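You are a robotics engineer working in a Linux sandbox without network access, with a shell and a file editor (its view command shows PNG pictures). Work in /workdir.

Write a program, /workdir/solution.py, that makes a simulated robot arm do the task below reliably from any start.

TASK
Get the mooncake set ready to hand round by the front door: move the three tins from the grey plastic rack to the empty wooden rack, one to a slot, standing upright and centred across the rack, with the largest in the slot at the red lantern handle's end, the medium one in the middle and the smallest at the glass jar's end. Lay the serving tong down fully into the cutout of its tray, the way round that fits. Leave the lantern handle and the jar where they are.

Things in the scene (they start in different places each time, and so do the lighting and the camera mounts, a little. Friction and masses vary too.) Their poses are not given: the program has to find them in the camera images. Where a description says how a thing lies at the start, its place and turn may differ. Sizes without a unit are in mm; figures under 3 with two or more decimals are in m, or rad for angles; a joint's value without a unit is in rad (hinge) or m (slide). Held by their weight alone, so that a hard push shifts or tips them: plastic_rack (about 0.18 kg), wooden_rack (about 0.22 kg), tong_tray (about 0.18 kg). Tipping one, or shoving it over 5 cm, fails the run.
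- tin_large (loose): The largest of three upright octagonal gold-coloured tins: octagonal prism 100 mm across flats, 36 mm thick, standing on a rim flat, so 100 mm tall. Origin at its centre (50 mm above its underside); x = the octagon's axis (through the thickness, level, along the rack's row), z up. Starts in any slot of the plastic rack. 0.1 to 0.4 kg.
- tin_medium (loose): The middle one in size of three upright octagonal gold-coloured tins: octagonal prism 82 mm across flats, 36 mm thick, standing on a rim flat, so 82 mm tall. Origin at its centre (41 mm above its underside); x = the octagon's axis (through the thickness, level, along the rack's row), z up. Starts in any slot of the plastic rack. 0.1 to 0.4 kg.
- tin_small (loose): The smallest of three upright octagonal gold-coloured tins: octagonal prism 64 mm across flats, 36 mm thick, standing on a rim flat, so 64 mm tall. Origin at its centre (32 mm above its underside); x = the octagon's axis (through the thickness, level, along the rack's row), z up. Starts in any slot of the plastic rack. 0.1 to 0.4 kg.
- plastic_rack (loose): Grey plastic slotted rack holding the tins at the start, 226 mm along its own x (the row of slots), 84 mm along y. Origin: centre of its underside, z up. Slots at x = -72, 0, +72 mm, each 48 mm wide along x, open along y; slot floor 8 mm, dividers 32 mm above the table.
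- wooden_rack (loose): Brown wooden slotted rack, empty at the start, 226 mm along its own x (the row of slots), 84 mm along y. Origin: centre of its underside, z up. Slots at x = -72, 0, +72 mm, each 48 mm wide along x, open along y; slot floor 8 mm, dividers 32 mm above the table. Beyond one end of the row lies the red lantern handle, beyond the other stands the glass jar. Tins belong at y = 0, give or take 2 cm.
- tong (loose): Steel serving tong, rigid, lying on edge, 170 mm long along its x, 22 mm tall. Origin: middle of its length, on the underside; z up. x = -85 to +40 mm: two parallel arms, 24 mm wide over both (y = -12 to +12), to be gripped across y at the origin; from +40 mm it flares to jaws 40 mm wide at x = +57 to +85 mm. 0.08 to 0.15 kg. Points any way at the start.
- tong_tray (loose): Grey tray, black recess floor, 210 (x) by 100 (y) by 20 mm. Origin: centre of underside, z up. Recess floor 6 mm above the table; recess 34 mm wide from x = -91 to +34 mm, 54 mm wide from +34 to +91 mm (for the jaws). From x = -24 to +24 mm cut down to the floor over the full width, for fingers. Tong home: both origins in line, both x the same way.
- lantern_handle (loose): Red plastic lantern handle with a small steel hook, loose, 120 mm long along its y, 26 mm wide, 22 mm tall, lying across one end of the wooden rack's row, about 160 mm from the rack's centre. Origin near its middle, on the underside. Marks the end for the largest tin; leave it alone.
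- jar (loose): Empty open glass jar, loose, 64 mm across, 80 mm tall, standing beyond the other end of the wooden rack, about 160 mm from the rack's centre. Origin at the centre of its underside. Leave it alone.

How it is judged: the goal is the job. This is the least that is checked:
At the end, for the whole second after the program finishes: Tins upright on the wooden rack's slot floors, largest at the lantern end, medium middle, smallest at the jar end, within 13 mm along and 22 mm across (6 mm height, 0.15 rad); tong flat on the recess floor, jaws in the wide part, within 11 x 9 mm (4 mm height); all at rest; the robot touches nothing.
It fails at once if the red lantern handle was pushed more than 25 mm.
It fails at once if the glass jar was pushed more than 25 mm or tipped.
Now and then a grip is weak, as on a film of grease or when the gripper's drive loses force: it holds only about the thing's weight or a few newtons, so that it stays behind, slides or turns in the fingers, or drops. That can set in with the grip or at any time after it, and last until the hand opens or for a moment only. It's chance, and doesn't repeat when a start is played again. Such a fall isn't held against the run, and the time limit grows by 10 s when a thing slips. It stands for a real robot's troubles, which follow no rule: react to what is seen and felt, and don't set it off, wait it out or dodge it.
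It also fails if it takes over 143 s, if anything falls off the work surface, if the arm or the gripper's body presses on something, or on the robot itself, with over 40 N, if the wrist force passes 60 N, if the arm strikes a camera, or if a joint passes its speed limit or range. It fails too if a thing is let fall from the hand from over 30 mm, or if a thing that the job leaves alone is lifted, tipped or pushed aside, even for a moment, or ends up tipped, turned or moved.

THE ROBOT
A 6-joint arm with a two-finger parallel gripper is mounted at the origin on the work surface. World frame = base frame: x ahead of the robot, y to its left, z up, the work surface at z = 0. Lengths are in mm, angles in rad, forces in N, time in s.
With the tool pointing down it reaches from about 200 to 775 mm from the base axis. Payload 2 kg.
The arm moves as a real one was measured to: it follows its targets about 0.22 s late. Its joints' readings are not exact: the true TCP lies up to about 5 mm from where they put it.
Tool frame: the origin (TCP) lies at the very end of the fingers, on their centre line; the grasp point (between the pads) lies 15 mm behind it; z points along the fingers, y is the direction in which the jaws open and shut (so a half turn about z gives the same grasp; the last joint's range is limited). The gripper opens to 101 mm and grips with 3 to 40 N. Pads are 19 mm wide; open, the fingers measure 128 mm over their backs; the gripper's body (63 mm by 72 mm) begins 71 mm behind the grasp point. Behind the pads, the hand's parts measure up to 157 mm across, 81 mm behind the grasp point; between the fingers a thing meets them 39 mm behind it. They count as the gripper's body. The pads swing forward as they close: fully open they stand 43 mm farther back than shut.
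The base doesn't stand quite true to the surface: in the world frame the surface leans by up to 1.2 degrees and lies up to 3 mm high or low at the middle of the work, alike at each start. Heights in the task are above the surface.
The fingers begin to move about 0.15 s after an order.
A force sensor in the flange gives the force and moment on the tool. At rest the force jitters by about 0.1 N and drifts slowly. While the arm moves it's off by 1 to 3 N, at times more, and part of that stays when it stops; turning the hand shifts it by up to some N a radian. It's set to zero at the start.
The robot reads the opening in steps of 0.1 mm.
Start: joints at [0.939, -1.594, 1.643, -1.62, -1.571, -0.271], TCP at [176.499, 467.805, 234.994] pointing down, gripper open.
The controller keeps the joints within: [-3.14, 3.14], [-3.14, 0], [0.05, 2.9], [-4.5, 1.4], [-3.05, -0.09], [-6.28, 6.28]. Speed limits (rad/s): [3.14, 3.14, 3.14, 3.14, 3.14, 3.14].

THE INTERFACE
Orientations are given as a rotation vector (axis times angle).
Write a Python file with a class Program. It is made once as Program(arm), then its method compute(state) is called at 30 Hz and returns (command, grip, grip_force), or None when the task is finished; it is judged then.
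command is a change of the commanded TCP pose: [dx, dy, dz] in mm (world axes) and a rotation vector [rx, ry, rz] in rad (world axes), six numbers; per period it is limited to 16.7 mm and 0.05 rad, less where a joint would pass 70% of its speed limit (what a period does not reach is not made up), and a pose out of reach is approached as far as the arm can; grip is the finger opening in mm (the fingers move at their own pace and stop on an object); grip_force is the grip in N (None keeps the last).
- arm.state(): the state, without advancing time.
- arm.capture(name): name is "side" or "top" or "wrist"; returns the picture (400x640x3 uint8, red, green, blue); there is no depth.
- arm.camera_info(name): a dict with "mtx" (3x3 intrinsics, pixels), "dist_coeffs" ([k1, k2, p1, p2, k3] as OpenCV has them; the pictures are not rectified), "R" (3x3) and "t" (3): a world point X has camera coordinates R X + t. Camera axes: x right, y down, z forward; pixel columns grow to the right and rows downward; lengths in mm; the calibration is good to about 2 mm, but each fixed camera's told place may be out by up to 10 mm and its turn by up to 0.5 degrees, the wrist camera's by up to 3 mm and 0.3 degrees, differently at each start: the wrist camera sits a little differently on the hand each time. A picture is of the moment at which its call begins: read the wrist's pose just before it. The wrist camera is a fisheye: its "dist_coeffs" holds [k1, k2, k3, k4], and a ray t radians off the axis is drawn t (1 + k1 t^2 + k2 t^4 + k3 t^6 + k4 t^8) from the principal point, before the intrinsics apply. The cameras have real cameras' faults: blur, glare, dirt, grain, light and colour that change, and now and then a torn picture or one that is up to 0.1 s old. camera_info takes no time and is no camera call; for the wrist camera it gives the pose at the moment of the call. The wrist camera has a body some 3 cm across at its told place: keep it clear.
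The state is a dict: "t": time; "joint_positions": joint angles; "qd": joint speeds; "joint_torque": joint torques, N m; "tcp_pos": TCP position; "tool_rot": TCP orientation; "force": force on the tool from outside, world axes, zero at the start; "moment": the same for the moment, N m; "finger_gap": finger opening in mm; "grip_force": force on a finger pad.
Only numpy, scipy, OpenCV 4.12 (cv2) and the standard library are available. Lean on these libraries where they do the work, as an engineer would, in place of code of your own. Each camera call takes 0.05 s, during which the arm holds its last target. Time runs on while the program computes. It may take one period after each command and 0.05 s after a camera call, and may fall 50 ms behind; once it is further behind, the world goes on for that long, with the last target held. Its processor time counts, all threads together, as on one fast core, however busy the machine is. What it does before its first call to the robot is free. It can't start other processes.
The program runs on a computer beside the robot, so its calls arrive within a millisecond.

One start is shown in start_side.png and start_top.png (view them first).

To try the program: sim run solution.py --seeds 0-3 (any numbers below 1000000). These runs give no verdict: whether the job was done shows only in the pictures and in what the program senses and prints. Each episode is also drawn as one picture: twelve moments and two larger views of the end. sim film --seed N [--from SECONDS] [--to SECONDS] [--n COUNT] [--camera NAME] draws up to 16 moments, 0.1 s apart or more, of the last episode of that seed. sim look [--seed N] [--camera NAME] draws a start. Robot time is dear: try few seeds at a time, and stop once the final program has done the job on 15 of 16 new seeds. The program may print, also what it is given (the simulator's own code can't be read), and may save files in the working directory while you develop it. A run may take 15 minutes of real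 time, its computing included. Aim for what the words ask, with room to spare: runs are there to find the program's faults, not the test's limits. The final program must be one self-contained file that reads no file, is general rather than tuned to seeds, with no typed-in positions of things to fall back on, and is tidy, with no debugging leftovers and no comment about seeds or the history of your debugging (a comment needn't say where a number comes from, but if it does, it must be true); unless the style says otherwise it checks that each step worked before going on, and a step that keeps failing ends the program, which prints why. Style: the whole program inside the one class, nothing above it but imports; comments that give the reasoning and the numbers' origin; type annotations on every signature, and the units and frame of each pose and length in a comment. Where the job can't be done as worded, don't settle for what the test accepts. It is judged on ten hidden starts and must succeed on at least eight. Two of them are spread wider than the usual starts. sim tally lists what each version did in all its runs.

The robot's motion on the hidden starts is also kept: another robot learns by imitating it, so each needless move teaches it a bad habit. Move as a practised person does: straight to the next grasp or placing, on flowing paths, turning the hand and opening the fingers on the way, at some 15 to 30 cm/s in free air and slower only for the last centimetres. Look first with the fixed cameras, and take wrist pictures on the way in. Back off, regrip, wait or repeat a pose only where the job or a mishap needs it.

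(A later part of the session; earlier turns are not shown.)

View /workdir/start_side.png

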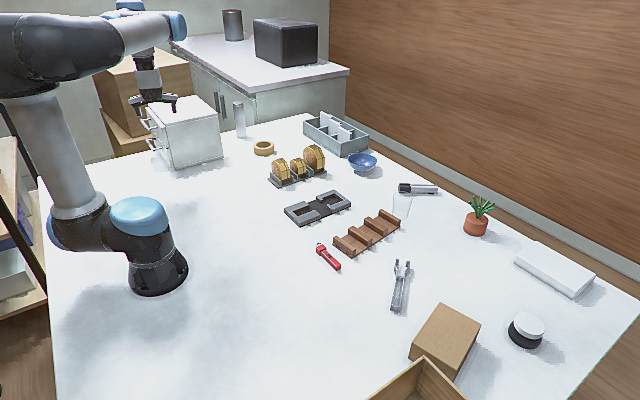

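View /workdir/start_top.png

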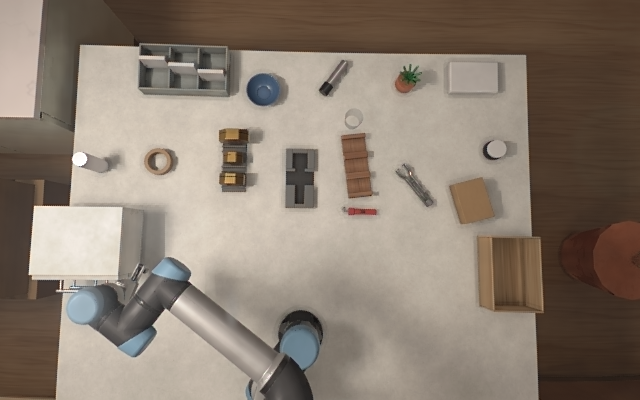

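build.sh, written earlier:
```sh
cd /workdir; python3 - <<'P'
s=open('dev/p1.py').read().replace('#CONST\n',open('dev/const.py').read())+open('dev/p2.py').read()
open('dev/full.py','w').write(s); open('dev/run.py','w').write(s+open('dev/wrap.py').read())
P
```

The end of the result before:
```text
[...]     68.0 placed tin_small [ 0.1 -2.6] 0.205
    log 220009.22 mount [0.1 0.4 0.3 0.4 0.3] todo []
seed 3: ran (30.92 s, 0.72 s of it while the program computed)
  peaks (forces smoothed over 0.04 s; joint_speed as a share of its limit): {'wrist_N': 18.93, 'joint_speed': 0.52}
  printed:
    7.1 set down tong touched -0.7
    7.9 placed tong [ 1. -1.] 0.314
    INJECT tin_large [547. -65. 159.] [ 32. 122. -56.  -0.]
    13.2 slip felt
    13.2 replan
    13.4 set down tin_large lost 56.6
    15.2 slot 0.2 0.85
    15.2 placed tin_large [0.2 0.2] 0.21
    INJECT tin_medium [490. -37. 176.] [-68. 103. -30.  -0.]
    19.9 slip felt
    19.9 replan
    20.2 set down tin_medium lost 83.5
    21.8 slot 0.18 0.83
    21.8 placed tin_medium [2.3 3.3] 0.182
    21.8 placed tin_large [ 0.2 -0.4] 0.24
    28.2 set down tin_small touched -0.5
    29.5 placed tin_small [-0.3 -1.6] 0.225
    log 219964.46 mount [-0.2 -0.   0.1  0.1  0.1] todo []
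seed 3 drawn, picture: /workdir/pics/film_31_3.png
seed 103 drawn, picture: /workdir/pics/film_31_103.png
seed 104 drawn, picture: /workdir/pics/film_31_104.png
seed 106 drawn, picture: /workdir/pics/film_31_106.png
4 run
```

```bash
cd /workdir; sh dev/build.sh; wc dev/full.py; sed -n 1,420p dev/full.py
```

```bash
cd /workdir; sed -n 421,800p dev/full.py
```

```bash
cd /workdir; sed -n '801,$p' dev/full.py; cat dev/wrap.py; cat dev/build.sh; sim tally
```

```text
 1192  9514 76340 dev/full.py
import itertools
from types import SimpleNamespace
from typing import Any, Callable, Generator, Optional, Sequence

import cv2
import numpy as np
from scipy.spatial.transform import Rotation


class Program:
    """Moves three tins to the wooden rack and lays the tong in its tray.

    The fixed cameras find everything roughly; wrist pictures taken on the way in refine each
    pose by fitting the thing's edges; finger gap, wrist force and pictures check each step.

    Lengths are in mm, angles in rad, times in s, forces in N. Unless a comment says otherwise,
    positions and poses (4x4) are in the table frame: the base frame, tilted and raised so that
    the work surface is z = 0. A "stance" of the hand is [x, y, z, yaw, pitch]: the TCP, the
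    heading of the tool's x axis, and a swing about the jaws' axis (0 = fingers straight down).
    """

    # The surface in the base frame, from six touches with the shut fingers (0.4 mm residual):
    # height under the base, slope along x, slope along y. It is the same at every start.
    SURFACE = (9.13, -0.0092, 0.0142)

    # From the task's description, mm.
    TINS = {"tin_large": 100.0, "tin_medium": 82.0, "tin_small": 64.0}  # across flats
    HOLDER = {**dict.fromkeys(TINS, "wooden_rack"), "tong": "tray"}
    TIN_THICKNESS, TONG_WIDTH = 36.0, 24.0
    SLOTS = (72.0, 0.0, -72.0)  # along a rack's x; I point the wooden rack's x at the lantern
    SLOT_FLOOR, DIVIDER, RECESS_FLOOR, TRAY_TOP = 8.0, 32.0, 6.0, 20.0  # heights

    # Where things are sought: a ring round the base (the arm's reach), ahead of it, mm.
    REACH = (270.0, 790.0)
    MAP_CENTRE, MAP_HALF, MAP_STEP = (520.0, 0.0), (360.0, 660.0), 3.0
    CLUTTER_Y = 490.0  # farther than this to either side, other things stand on the table

    PERIOD = 1 / 30
    CRUISE, PLUNGE, CREEP = 280.0, 130.0, 12.0  # mm/s: free air, straight up or down, last 3 mm
    ACCELERATION, TURN_RATE = 800.0, 1.3  # mm/s^2; rad/s, just under the controller's 1.5
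    CLEARANCE = 12.0  # mm kept round and under the hand and its load while travelling
    GRIP = 20.0  # N: several times the heaviest tin's weight, yet it slides before the wrist's 60 N
    # Fingertips this far below a thing's top, mm. The fingers' links widen 45 mm above the tips,
    # and must stay over the next larger tin; the tips must stay over dividers and table.
    DEPTH = {"tin_large": 38.0, "tin_medium": 28.0, "tin_small": 26.0, "tong": 16.0}
    ATTEMPTS = 5  # grasps of one thing before giving up
    LEVEL = (20, 20, 0, 0, 0, 0.1)  # freedom of an edge fit for a thing that stays on the level

    def __init__(self, arm: Any) -> None:
        cv2.setNumThreads(1)  # all threads' time is charged, so more of them gain nothing
        self.arm = arm
        height, slope_x, slope_y = self.SURFACE
        self.table_from_base = np.linalg.inv(self.frame((0, 0, height), 0, -slope_x, slope_y))
        self.models, self.tong_template = self.build_models(), self.draw_tong()
        self.scene = {}  # name -> pose of each thing that isn't in the hand
        self.sightings = {}  # name -> recent wrist measurements of it
        self.held, self.grasp = None, np.eye(4)  # the thing in the hand; its pose in the tool frame
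        self.held_width = 0.0  # mm between the pads
        self.unchecked = None  # a thing just let go and not yet looked at
        self.todo = []  # things not yet seen at home, in working order
        self.wary = False  # the thing being handled has slipped or fallen, so its pose is less sure
        self.tong_vote, self.order_votes = 0.0, {}
        self.mount_error, self.mount_errors = 0.0, []  # wrist camera, along the tool's y, mm
        self.state = arm.state()
        self.tool = self.sent = self.tool_pose(self.state)  # measured and commanded TCP pose
        self.stance = np.r_[self.tool[:3, 3], self.heading(self.tool), 0.0]
        self.velocity = np.zeros(4)  # measured: x, y, z in mm/s, yaw in rad/s
        self.opening, self.grip = self.state["finger_gap"], self.GRIP
        self.steps = self.run()

    def compute(self, state: dict) -> Optional[tuple]:
        """Advances the job by one period and steers the commanded pose to `self.stance`."""
        tool, elapsed = self.tool_pose(state), state["t"] - self.state["t"]
        if elapsed > 0:
            self.velocity = np.r_[tool[:3, 3] - self.tool[:3, 3],
                                  self.wrap(self.heading(tool) - self.heading(self.tool))] / elapsed
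        self.state, self.tool = state, tool
        try:
            next(self.steps)
        except StopIteration:
            return None
        except RuntimeError as reason:
            print(f"Stopped at {state['t']:.1f} s: {reason}")
            return None
        target = self.frame(self.stance[:3], *self.stance[3:], np.pi)
        shift = target[:3, 3] - self.sent[:3, 3]
        turn = Rotation.from_matrix(target[:3, :3] @ self.sent[:3, :3].T).as_rotvec()
        # Stay inside the controller's limits (16.7 mm, 0.05 rad), or part of a step would be lost.
        shift *= 16.0 / max(np.linalg.norm(shift), 16.0)
        turn *= 0.045 / max(np.linalg.norm(turn), 0.045)
        moved = self.frame(self.sent[:3, 3] + shift)
        moved[:3, :3] = Rotation.from_rotvec(turn).as_matrix() @ self.sent[:3, :3]
        self.sent, to_base = moved, self.table_from_base[:3, :3].T
        return np.r_[to_base @ shift, to_base @ turn], self.opening, self.grip

    # ------------------------------------------------------------------ geometry

    @staticmethod
    def frame(xyz: Sequence[float], yaw: float = 0.0, pitch: float = 0.0, roll: float = 0.0) -> np.ndarray:
        """Pose at xyz (mm), turned about z, then about its own y, then about its own x."""
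        pose = np.eye(4)
        pose[:3, :3] = Rotation.from_euler("ZYX", [yaw, pitch, roll]).as_matrix()
        pose[:3, 3] = xyz
        return pose

    @staticmethod
    def apply(pose: np.ndarray, points: Any) -> np.ndarray:
        """Points (mm) given in the pose's own frame, expressed in the frame the pose is in."""
        return np.asarray(points, float) @ pose[:3, :3].T + pose[:3, 3]

    @staticmethod
    def heading(pose: np.ndarray) -> float:
        return float(np.arctan2(pose[1, 0], pose[0, 0]))

    @staticmethod
    def wrap(angle: Any, period: float = 2 * np.pi) -> Any:
        return (angle + period / 2) % period - period / 2

    @staticmethod
    def prism(outline: Any, low: float, high: float, along_x: bool = False) -> SimpleNamespace:
        """A convex outline (mm) drawn out along z, or one in (y, z) drawn out along x."""
        ring = np.array(outline, float)
        side = np.roll(ring, -1, 0) - ring
        out = np.c_[side[:, 1], -side[:, 0]] / np.linalg.norm(side, axis=1)[:, None]
        out *= np.sign(out[0] @ (ring[0] - ring.mean(0)))
        n = len(ring)
        normals = np.r_[np.c_[out, np.zeros(n)], [[0, 0, -1], [0, 0, 1]]]
        offsets = np.r_[(out * ring).sum(1), -low, high]
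        corners = np.r_[np.c_[ring, np.full(n, low)], np.c_[ring, np.full(n, high)]]
        if along_x:
            normals, corners = np.roll(normals, 1, 1), np.roll(corners, 1, 1)
        edges = []  # two corners and the two faces that meet between them
        for i in range(n):
            j = (i + 1) % n
            edges += [(i, j, i, n), (n + i, n + j, i, n + 1), (j, n + j, i, j)]
        # Planes are repeated up to an octagonal prism's ten, so that all parts stack in one array.
        planes = np.resize(np.c_[normals, -offsets], (10, 4))
        return SimpleNamespace(corners=corners, planes=planes, edges=edges)

    def box(self, x0: float, x1: float, y0: float, y1: float, z0: float, z1: float) -> SimpleNamespace:
        return self.prism([(x0, y0), (x1, y0), (x1, y1), (x0, y1)], z0, z1)

    @staticmethod
    def solid(parts: list, spacing: float = 6.0) -> SimpleNamespace:
        """A union of prisms, with points every `spacing` mm along its real edges (own frame)."""
        planes = np.array([part.planes for part in parts])
        points, tangents = [], []
        for part in parts:
            for i, j, f, g in part.edges:
                run = part.corners[j] - part.corners[i]
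                length = np.linalg.norm(run)
                count = int(round(length / spacing))
                if count == 0:
                    continue
                on_edge = part.corners[i] + np.outer((np.arange(count) + 0.5) / count, run)
                # Of four probes round an edge one or three are inside; two mean a flush seam.
                probes = np.array([a * part.planes[f, :3] + b * part.planes[g, :3]
                                   for a, b in itertools.product((-1, 1), repeat=2)])
                probes[1:3] -= 0.5 * probes[1:3] * abs(part.planes[f, :3] @ part.planes[g, :3])
                depth = np.einsum("pfk,nqk->nqpf", planes[..., :3], on_edge[:, None] + 0.4 * probes)
                inside = (depth + planes[..., 3] < 0).all(3).any(2).sum(1)
                points.append(on_edge[inside % 2 == 1])
                tangents.append(np.tile(run / length, (len(points[-1]), 1)))
        return SimpleNamespace(planes=planes, points=np.concatenate(points), tangents=np.concatenate(tangents),
                               corners=np.concatenate([part.corners for part in parts]))

    def build_models(self) -> dict:
        """Each thing in its own frame (mm). That the plastic rack's dividers are thin fins and
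        the wooden rack's are solid was read off wrist pictures."""
        box, floor, top = self.box, self.SLOT_FLOOR, self.DIVIDER
        base = box(-113, 113, -42, 42, 0, floor)
        walls = [(-113, -96), (-48, -24), (24, 48), (96, 113)]
        fins = [(slot + a, slot + a + 3) for slot in self.SLOTS for a in (-27, 24)]
        tray = [box(-105, 105, -50, 50, 0, 6), box(-105, -91, -17, 17, 6, 20), box(91, 105, -27, 27, 6, 20)]
        tong = [box(-85, 40, -12, 12, 0, 22), self.prism([(40, -12), (57, -20), (85, -20), (85, 20), (57, 20), (40, 12)], 0, 22)]
        for s in (-1, 1):
            tray += [box(x0, x1, s * y, s * 50, 6, 20) for x0, x1, y in ((-105, -24, 17), (24, 34, 17), (34, 105, 27))]
        models = {"wooden_rack": self.solid([base] + [box(a, b, -42, 42, floor, top) for a, b in walls]),
                  "plastic_rack": self.solid([base] + [box(a, b, -42, 42, floor, top) for a, b in fins], 9.0),
                  "tray": self.solid(tray), "tong": self.solid(tong)}
        turn = (np.arange(8) + 0.5) * np.pi / 4
        for name, size in self.TINS.items():
            outline = np.c_[np.cos(turn), np.sin(turn)] * size / 2 / np.cos(np.pi / 8)
            models[name] = self.solid([self.prism(outline, -18, 18, along_x=True)], 4.0)
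        return models

    @staticmethod
    def setback(gap: float) -> float:
        """How far the fingertips stand behind the TCP at an opening (mm). A 55 mm link gives
        the stated 43 mm when fully open, and agrees with touches at four other openings."""
        return 55.0 * (0.998 - np.sqrt(1 - (0.058 + gap / 110.0) ** 2))

    def hand_planes(self, gap: float) -> np.ndarray:
        """A generous hull of fingers, links and body (tool frame, mm): what hides things."""
        tip, y = -self.setback(gap), gap / 2
        parts = [self.box(-34, 34, -40, 40, -260, -100), self.box(-20, 20, -36, 36, -100, -82)]
        for s in (-1, 1):
            parts += [self.box(-11.5, 11.5, s * (y - 2), s * (y + 15), tip - 50, tip + 3),
                      self.prism([(s * (y + 31), tip - 45), (s * y, tip - 30), (0, -92), (s * 42, -112)], -16, 16, True)]
        return np.array([part.planes for part in parts])

    # ------------------------------------------------------------------ pictures

    def tool_pose(self, state: dict) -> np.ndarray:
        pose = np.eye(4)
        pose[:3, :3], pose[:3, 3] = Rotation.from_rotvec(state["tool_rot"]).as_matrix(), state["tcp_pos"]
        return self.table_from_base @ pose

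    def make_view(self, camera: str, image: np.ndarray, info: dict, state: dict) -> SimpleNamespace:
        """A picture with its camera's pose (`lens`: table -> camera) and the hand's at the time."""
        lens = np.eye(4)
        lens[:3, :3], lens[:3, 3] = info["R"], info["t"]
        lens = lens @ np.linalg.inv(self.table_from_base)
        tool, fisheye = self.tool_pose(state), camera == "wrist"
        if fisheye:
            # Wrist pictures show the hand's place of 0 to 0.07 s ago, so take the middle.
            mount = lens @ tool @ self.frame((0, self.mount_error, 0))
            tool = self.frame(tool[:3, 3] - 0.03 * self.velocity[:3], -0.03 * self.velocity[3]) \
                @ self.frame(-tool[:3, 3]) @ tool
            lens = mount @ np.linalg.inv(tool)
        return SimpleNamespace(image=cv2.GaussianBlur(image.astype(np.float32), (0, 0), 0.6), lens=lens,
                               mtx=np.array(info["mtx"], float), dist=np.array(info["dist_coeffs"], float),
                               fisheye=fisheye, tool=tool, gap=state["finger_gap"])

    def look(self, camera: str, count: int = 1) -> SimpleNamespace:
        """Takes a picture. The median of three removes most grain and a torn one."""
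        state, info = self.arm.state(), self.arm.camera_info(camera)
        images = [self.arm.capture(camera) for _ in range(count)]
        if count == 3:
            images = [np.maximum(np.minimum(*images[:2]), np.minimum(np.maximum(*images[:2]), images[2]))]
        return self.make_view(camera, images[0], info, state)

    def project(self, view: SimpleNamespace, points: np.ndarray) -> tuple:
        """Pixels of points (mm), and how each pixel moves per mm that its point moves (n x 2 x 3)."""
        seen, zero = self.apply(view.lens, points).reshape(-1, 1, 3), np.zeros(3)
        seen[..., 2] = np.maximum(seen[..., 2], 1.0)
        if view.fisheye:
            pixels, slopes = cv2.fisheye.projectPoints(seen, zero, zero, view.mtx, view.dist)
            slopes = slopes[:, 11:14]
        else:
            pixels, slopes = cv2.projectPoints(seen, zero, zero, view.mtx, view.dist)
            slopes = slopes[:, 3:6]
        return pixels.reshape(-1, 2), slopes.reshape(-1, 2, 3) @ view.lens[:3, :3]

    def visible(self, view: SimpleNamespace, points: np.ndarray, scene: dict, hand: bool = True) -> np.ndarray:
        """Which points have a free line of sight past the hand and the things in `scene`."""
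        planes = [self.models[name].planes @ np.linalg.inv(pose) for name, pose in scene.items()
                  if np.linalg.norm(pose[:3, 3] - points.mean(0)) < 260]
        if hand:
            planes.append(self.hand_planes(view.gap) @ np.linalg.inv(view.tool))
        planes = np.concatenate(planes).astype(np.float32)
        planes[..., 3] += 0.3  # shrunk, so that a part doesn't hide its own near edges
        start = planes[..., :3] @ points.T.astype(np.float32) + planes[..., 3:]
        rate = (planes @ np.linalg.inv(view.lens)[:, 3].astype(np.float32))[..., None] - start
        cross = -start / np.where(abs(rate) < 1e-6, 1e-6, rate)
        enter = np.where(rate <= -1e-6, cross, 0).max(1)
        leave = np.where(rate > -1e-6, cross, 1).min(1)
        return ~(enter < leave).any(0)

    def edge_profiles(self, view: SimpleNamespace, points: np.ndarray, tangents: np.ndarray,
                      centre: np.ndarray, reach: float) -> Optional[tuple]:
        """Edge strength (0..1) in half-pixel steps across each model edge point, out to `reach` mm,
        and the pixels the edge moves per mm of shift and per rad of turn about `centre`."""
        pixels, slopes = self.project(view, points)
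        along = np.einsum("nij,nj->ni", slopes, tangents)
        scale = np.linalg.norm(slopes, axis=(1, 2)) / np.sqrt(2)
        keep = ((pixels > 8) & (pixels < np.array(view.image.shape[1::-1]) - 8)).all(1)
        keep &= np.linalg.norm(along, axis=1) > 0.35 * scale  # edges seen end-on say nothing
        if keep.sum() < 20:
            return None
        pixels, slopes, along, points = pixels[keep], slopes[keep], along[keep], points[keep]
        along /= np.linalg.norm(along, axis=1)[:, None]
        across = along[:, ::-1] * (1, -1)
        shift = np.einsum("ni,nij->nj", across, slopes)
        half = int(2 * (reach * np.median(scale) + 4))
        line = pixels[:, None] + across[:, None] * (0.5 * np.arange(-half - 1, half + 2))[:, None]
        colour = sum(cv2.remap(view.image, (line + k * along[:, None]).astype(np.float32), None,
                               cv2.INTER_LINEAR, borderMode=cv2.BORDER_REPLICATE) for k in (-1, 0, 1)) / 3
        step = np.linalg.norm(colour[:, 2:] - colour[:, :-2], axis=2)
        step /= np.sqrt(colour[:, 1:-1].mean(2) + 20)  # between absolute and relative contrast
        # Saturating keeps one strong edge from outvoting several faint ones.
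        return step / (step + 2.0), np.c_[shift, np.cross(points - centre, shift)]

    def fit(self, view: SimpleNamespace, group: dict, others: dict, search: Sequence[float],
            slack: Sequence[float], hand: bool = True) -> tuple:
        """Moves the poses in `group` as one body until their edges lie on the picture's.

        `search` (half-widths of a grid search) and `slack` (how freely the fine fit may move)
        are [x, y, z in mm, turns about x, y, z in rad], in level axes at the first pose and with
        its heading. Returns the motion (4x4, to multiply poses by from the left) and a score: how
        much stronger the picture's edges are on the model's than beside them.
        """
        first = next(iter(group.values()))
        anchor = self.frame(first[:3, 3], np.arctan2(-first[0, 1], first[1, 1]))
        points = np.concatenate([self.apply(pose, self.models[name].points) for name, pose in group.items()])
        tangents = np.concatenate([self.models[name].tangents @ pose[:3, :3].T for name, pose in group.items()])
        motion, search, score = np.eye(4), np.array(search, float), 0.0
        for coarse in (True, False):
            origin = motion @ anchor
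            moved = self.apply(motion, points)
            scene = {**others, **{name: motion @ pose for name, pose in group.items()}}
            shown = self.visible(view, moved, scene, hand)
            reach = search[:3].max() + 60 * search[3:].max() if coarse else 2.0
            found = shown.sum() >= 20 and self.edge_profiles(
                view, moved[shown], tangents[shown] @ motion[:3, :3].T, origin[:3, 3], reach)
            if not found:
                return motion, 0.0
            strength, effect = found
            effect = 2 * effect @ np.kron(np.eye(2), origin[:3, :3])  # half-pixels, own axes
            rows, middle = np.arange(len(strength)), strength.shape[1] // 2
            change = np.zeros(6)
            if coarse:
                # Grid steps of about 1.3 pixels, on profiles blurred to match.
                counts = np.ceil(search * np.percentile(abs(effect), 85, axis=0) / 2.6).astype(int)
                grid = np.stack(np.meshgrid(*[np.linspace(-s, s, 2 * n + 1) for s, n in zip(search, counts)]), -1)
                grid, some = grid.reshape(-1, 6), rows[::max(1, len(rows) // 200)]
                index = np.clip(np.rint(grid @ effect[some].T).astype(np.int32) + middle, 0, 2 * middle)
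                change = grid[cv2.blur(strength, (3, 1))[some, index].sum(1).argmax()]
            stiffness = np.diag(1 / np.maximum(slack, 1e-6) ** 2) * 10
            for width in (2.5, 2.0, 1.5, 1.5):
                # Each point is drawn to the strongest edge within a few half-pixels of it.
                offset = np.arange(-middle, middle + 1) - (effect @ change)[:, None]
                pull = strength ** 4 * np.exp(-0.5 * (offset / width) ** 2)
                mass = pull.sum(1) + 1e-9
                weight = mass / (mass + np.median(mass))
                lead = effect.T * weight
                change = change + 1.5 * np.linalg.solve(lead @ effect + stiffness, lead @ ((pull * offset).sum(1) / mass))
            index = np.clip(np.rint(effect @ change).astype(int) + middle, 0, 2 * middle)
            score = float(strength[rows, index].mean() - strength.mean())
            motion = origin @ self.frame(change[:3], *change[:2:-1]) @ np.linalg.inv(anchor)
        return motion, score

    @staticmethod
    def against_table(image: np.ndarray, span: int) -> np.ndarray:
        """Darkness, warmth and redness relative to the white table nearby, which cancels the
        light's level and colour. The table shows through a closing wider (`span` pixels) than
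        any thing."""
        image = image.astype(np.float32) + 4
        table = cv2.morphologyEx(cv2.medianBlur(image, 5), cv2.MORPH_CLOSE, np.ones((span, span), np.uint8))
        red, green, blue = cv2.split(image / cv2.blur(table, (span // 3, span // 3)))
        total = red + green + blue
        return cv2.merge([1 - total / 3, 1.5 * (red - blue) / (total + 0.3), 3 * (red - green) / (total + 0.3)])

    def table_maps(self, view: SimpleNamespace) -> tuple:
        """The top picture on a level plane 15 mm up (rows along x, columns along y), twice: as
        darkness, warmth and redness, and for the tong as darkness, fine texture and warmth."""
        axes = [c + np.arange(-h, h + 1, 4 * self.MAP_STEP) for c, h in zip(self.MAP_CENTRE, self.MAP_HALF)]
        x, y = np.meshgrid(*axes, indexing="ij")
        pixels = self.project(view, np.c_[x.ravel(), y.ravel(), np.full(x.size, 15.0)])[0]
        pixels = cv2.warpAffine(pixels.reshape(*x.shape, 2).astype(np.float32), 4.0 * np.eye(2, 3),
                                (4 * x.shape[1] - 3, 4 * x.shape[0] - 3))
        colours = self.against_table(cv2.remap(view.image, pixels, None, cv2.INTER_LINEAR), 55)
        # Bright steel can be as pale as its shadow, but only the steel has fine lines.
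        dark = colours[..., 0]
        texture = 7 * cv2.GaussianBlur(abs(dark - cv2.GaussianBlur(dark, (0, 0), 1.2)), (0, 0), 1.2)
        return colours, cv2.merge([dark, texture, colours[..., 1]])

    def template(self, name: str, step: float) -> np.ndarray:
        """A thing from above with a rim of table, `step` mm a pixel, columns along its x. Patches
        are (x0, x1, y0, y1) in mm with their typical values in the map's three channels."""
        black, steel = (0.8, 0, 0), (0.35, 0.3, 0)
        patches = {
            "wooden_rack": [((-113, 113, -42, 42), (0.5, 0.35, 0.6)), ((147, 173, -52, 52), (0.5, 0.4, 1.1))],
            "plastic_rack": [((-113, 113, -42, 42), (0.7, 0, 0))]
                            + [((x - 18, x + 18, -41, 41), (0.5, 0.45, 0.4)) for x in self.SLOTS],
            "tray": [((-105, 105, -50, 50), (0.58, 0, 0)), ((-91, 34, -17, 17), black),
                     ((34, 91, -27, 27), black), ((-24, 24, -50, 50), black)],
            "tong": [((-87, 45, -17, 17), (0, 0.3, 0)), ((45, 87, -25, 25), (0, 0.3, 0)),
                     ((-85, 45, -13, 13), steel), ((45, 85, -20, 20), steel), ((48, 85, -9, 9), (0.1, 0.3, 0))],
        }[name]
        nx, ny = [int((max(patch[0][k] for patch in patches) + 18) / step) for k in (1, 3)]
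        x, y = np.meshgrid(step * np.arange(-nx, nx + 1), step * np.arange(-ny, ny + 1))
        image = np.zeros((*x.shape, 3))
        for (x0, x1, y0, y1), colour in patches:
            cover = (np.clip(np.minimum(x - x0, x1 - x) / step + 0.5, 0, 1)
                     * np.clip(np.minimum(y - y0, y1 - y) / step + 0.5, 0, 1))[..., None]
            image += cover * (np.array(colour) - image)
        return image.astype(np.float32)

    def match(self, features: np.ndarray, template: np.ndarray, step: float, centre: Sequence[float],
              half: Sequence[float], yaw: float, taken: Sequence[np.ndarray] = ()) -> tuple:
        """Best (correlation, x, y, yaw) of a template at one heading. Its middle must lie within
        `half` (mm along x and y) of `centre`, within reach, and off the rack-sized things at the
        poses `taken`."""
        c, s = np.cos(yaw), np.sin(yaw)
        margin = np.array(template.shape[1::-1]) // 2
        count = (np.abs([[c, s], [s, c]]) @ half / step).astype(int) + margin
        turn = step * np.array([[c, -s], [s, c]])
        corner = np.array(centre) - turn @ count
        to_map = np.c_[turn, corner - self.MAP_CENTRE + self.MAP_HALF][::-1] / self.MAP_STEP
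        turned = cv2.warpAffine(features, to_map, tuple(map(int, 2 * count + 1)),
                                flags=cv2.INTER_LINEAR | cv2.WARP_INVERSE_MAP)
        scores = cv2.matchTemplate(turned, template, cv2.TM_CCOEFF_NORMED)
        places = (np.indices(scores.shape)[::-1].reshape(2, -1).T + margin) @ turn.T + corner
        radius = np.hypot(*places.T)
        allowed = (abs(places - centre) <= half).all(1) & (radius > self.REACH[0]) & (radius < self.REACH[1])
        for pose in taken:
            allowed &= (abs((places - pose[:2, 3]) @ pose[:2, :2]) > (125, 55)).any(1)
        # Out among the clutter a match must be better to count: furniture has long edges too.
        scores = (scores.ravel() - 0.004 * np.maximum(abs(places[:, 1]) - self.CLUTTER_Y, 0)) * allowed
        return float(scores.max()), *places[scores.argmax()], yaw

    def search_map(self, features: np.ndarray, name: str, taken: Sequence[np.ndarray]) -> list:
        """Places and headings where the map looks like the thing: (correlation, pose), best first."""
        step = 5.0 if name == "tong" else 8.0
        blurred = cv2.GaussianBlur(features, (0, 0), step / 7)
        rough, fine = self.template(name, step), self.template(name, self.MAP_STEP)
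        if name != "wooden_rack":  # near enough alike both ways round for the rough pass
            rough = (rough + rough[:, ::-1]) / 2
        turns = np.arange(0, 2 * np.pi if name == "wooden_rack" else np.pi, np.pi / 18)
        hits = sorted((self.match(blurred, rough, step, self.MAP_CENTRE, np.array(self.MAP_HALF) - 100, a, taken)
                       for a in turns), reverse=True)
        starts, found = [], []
        for hit in hits:
            if all(np.hypot(hit[1] - other[1], hit[2] - other[2]) > 40 for other in starts):
                starts.append(hit)
        for (_, x, y, yaw), flip in itertools.product(starts[:3 if name == "tong" else 1], (0, np.pi)):
            score, x, y, yaw = max(self.match(features, fine, self.MAP_STEP, (x, y), (18, 18), yaw + flip + a)
                                   for a in np.linspace(-0.12, 0.12, 7))
            found.append((score, self.frame((x, y, 0), yaw)))
```

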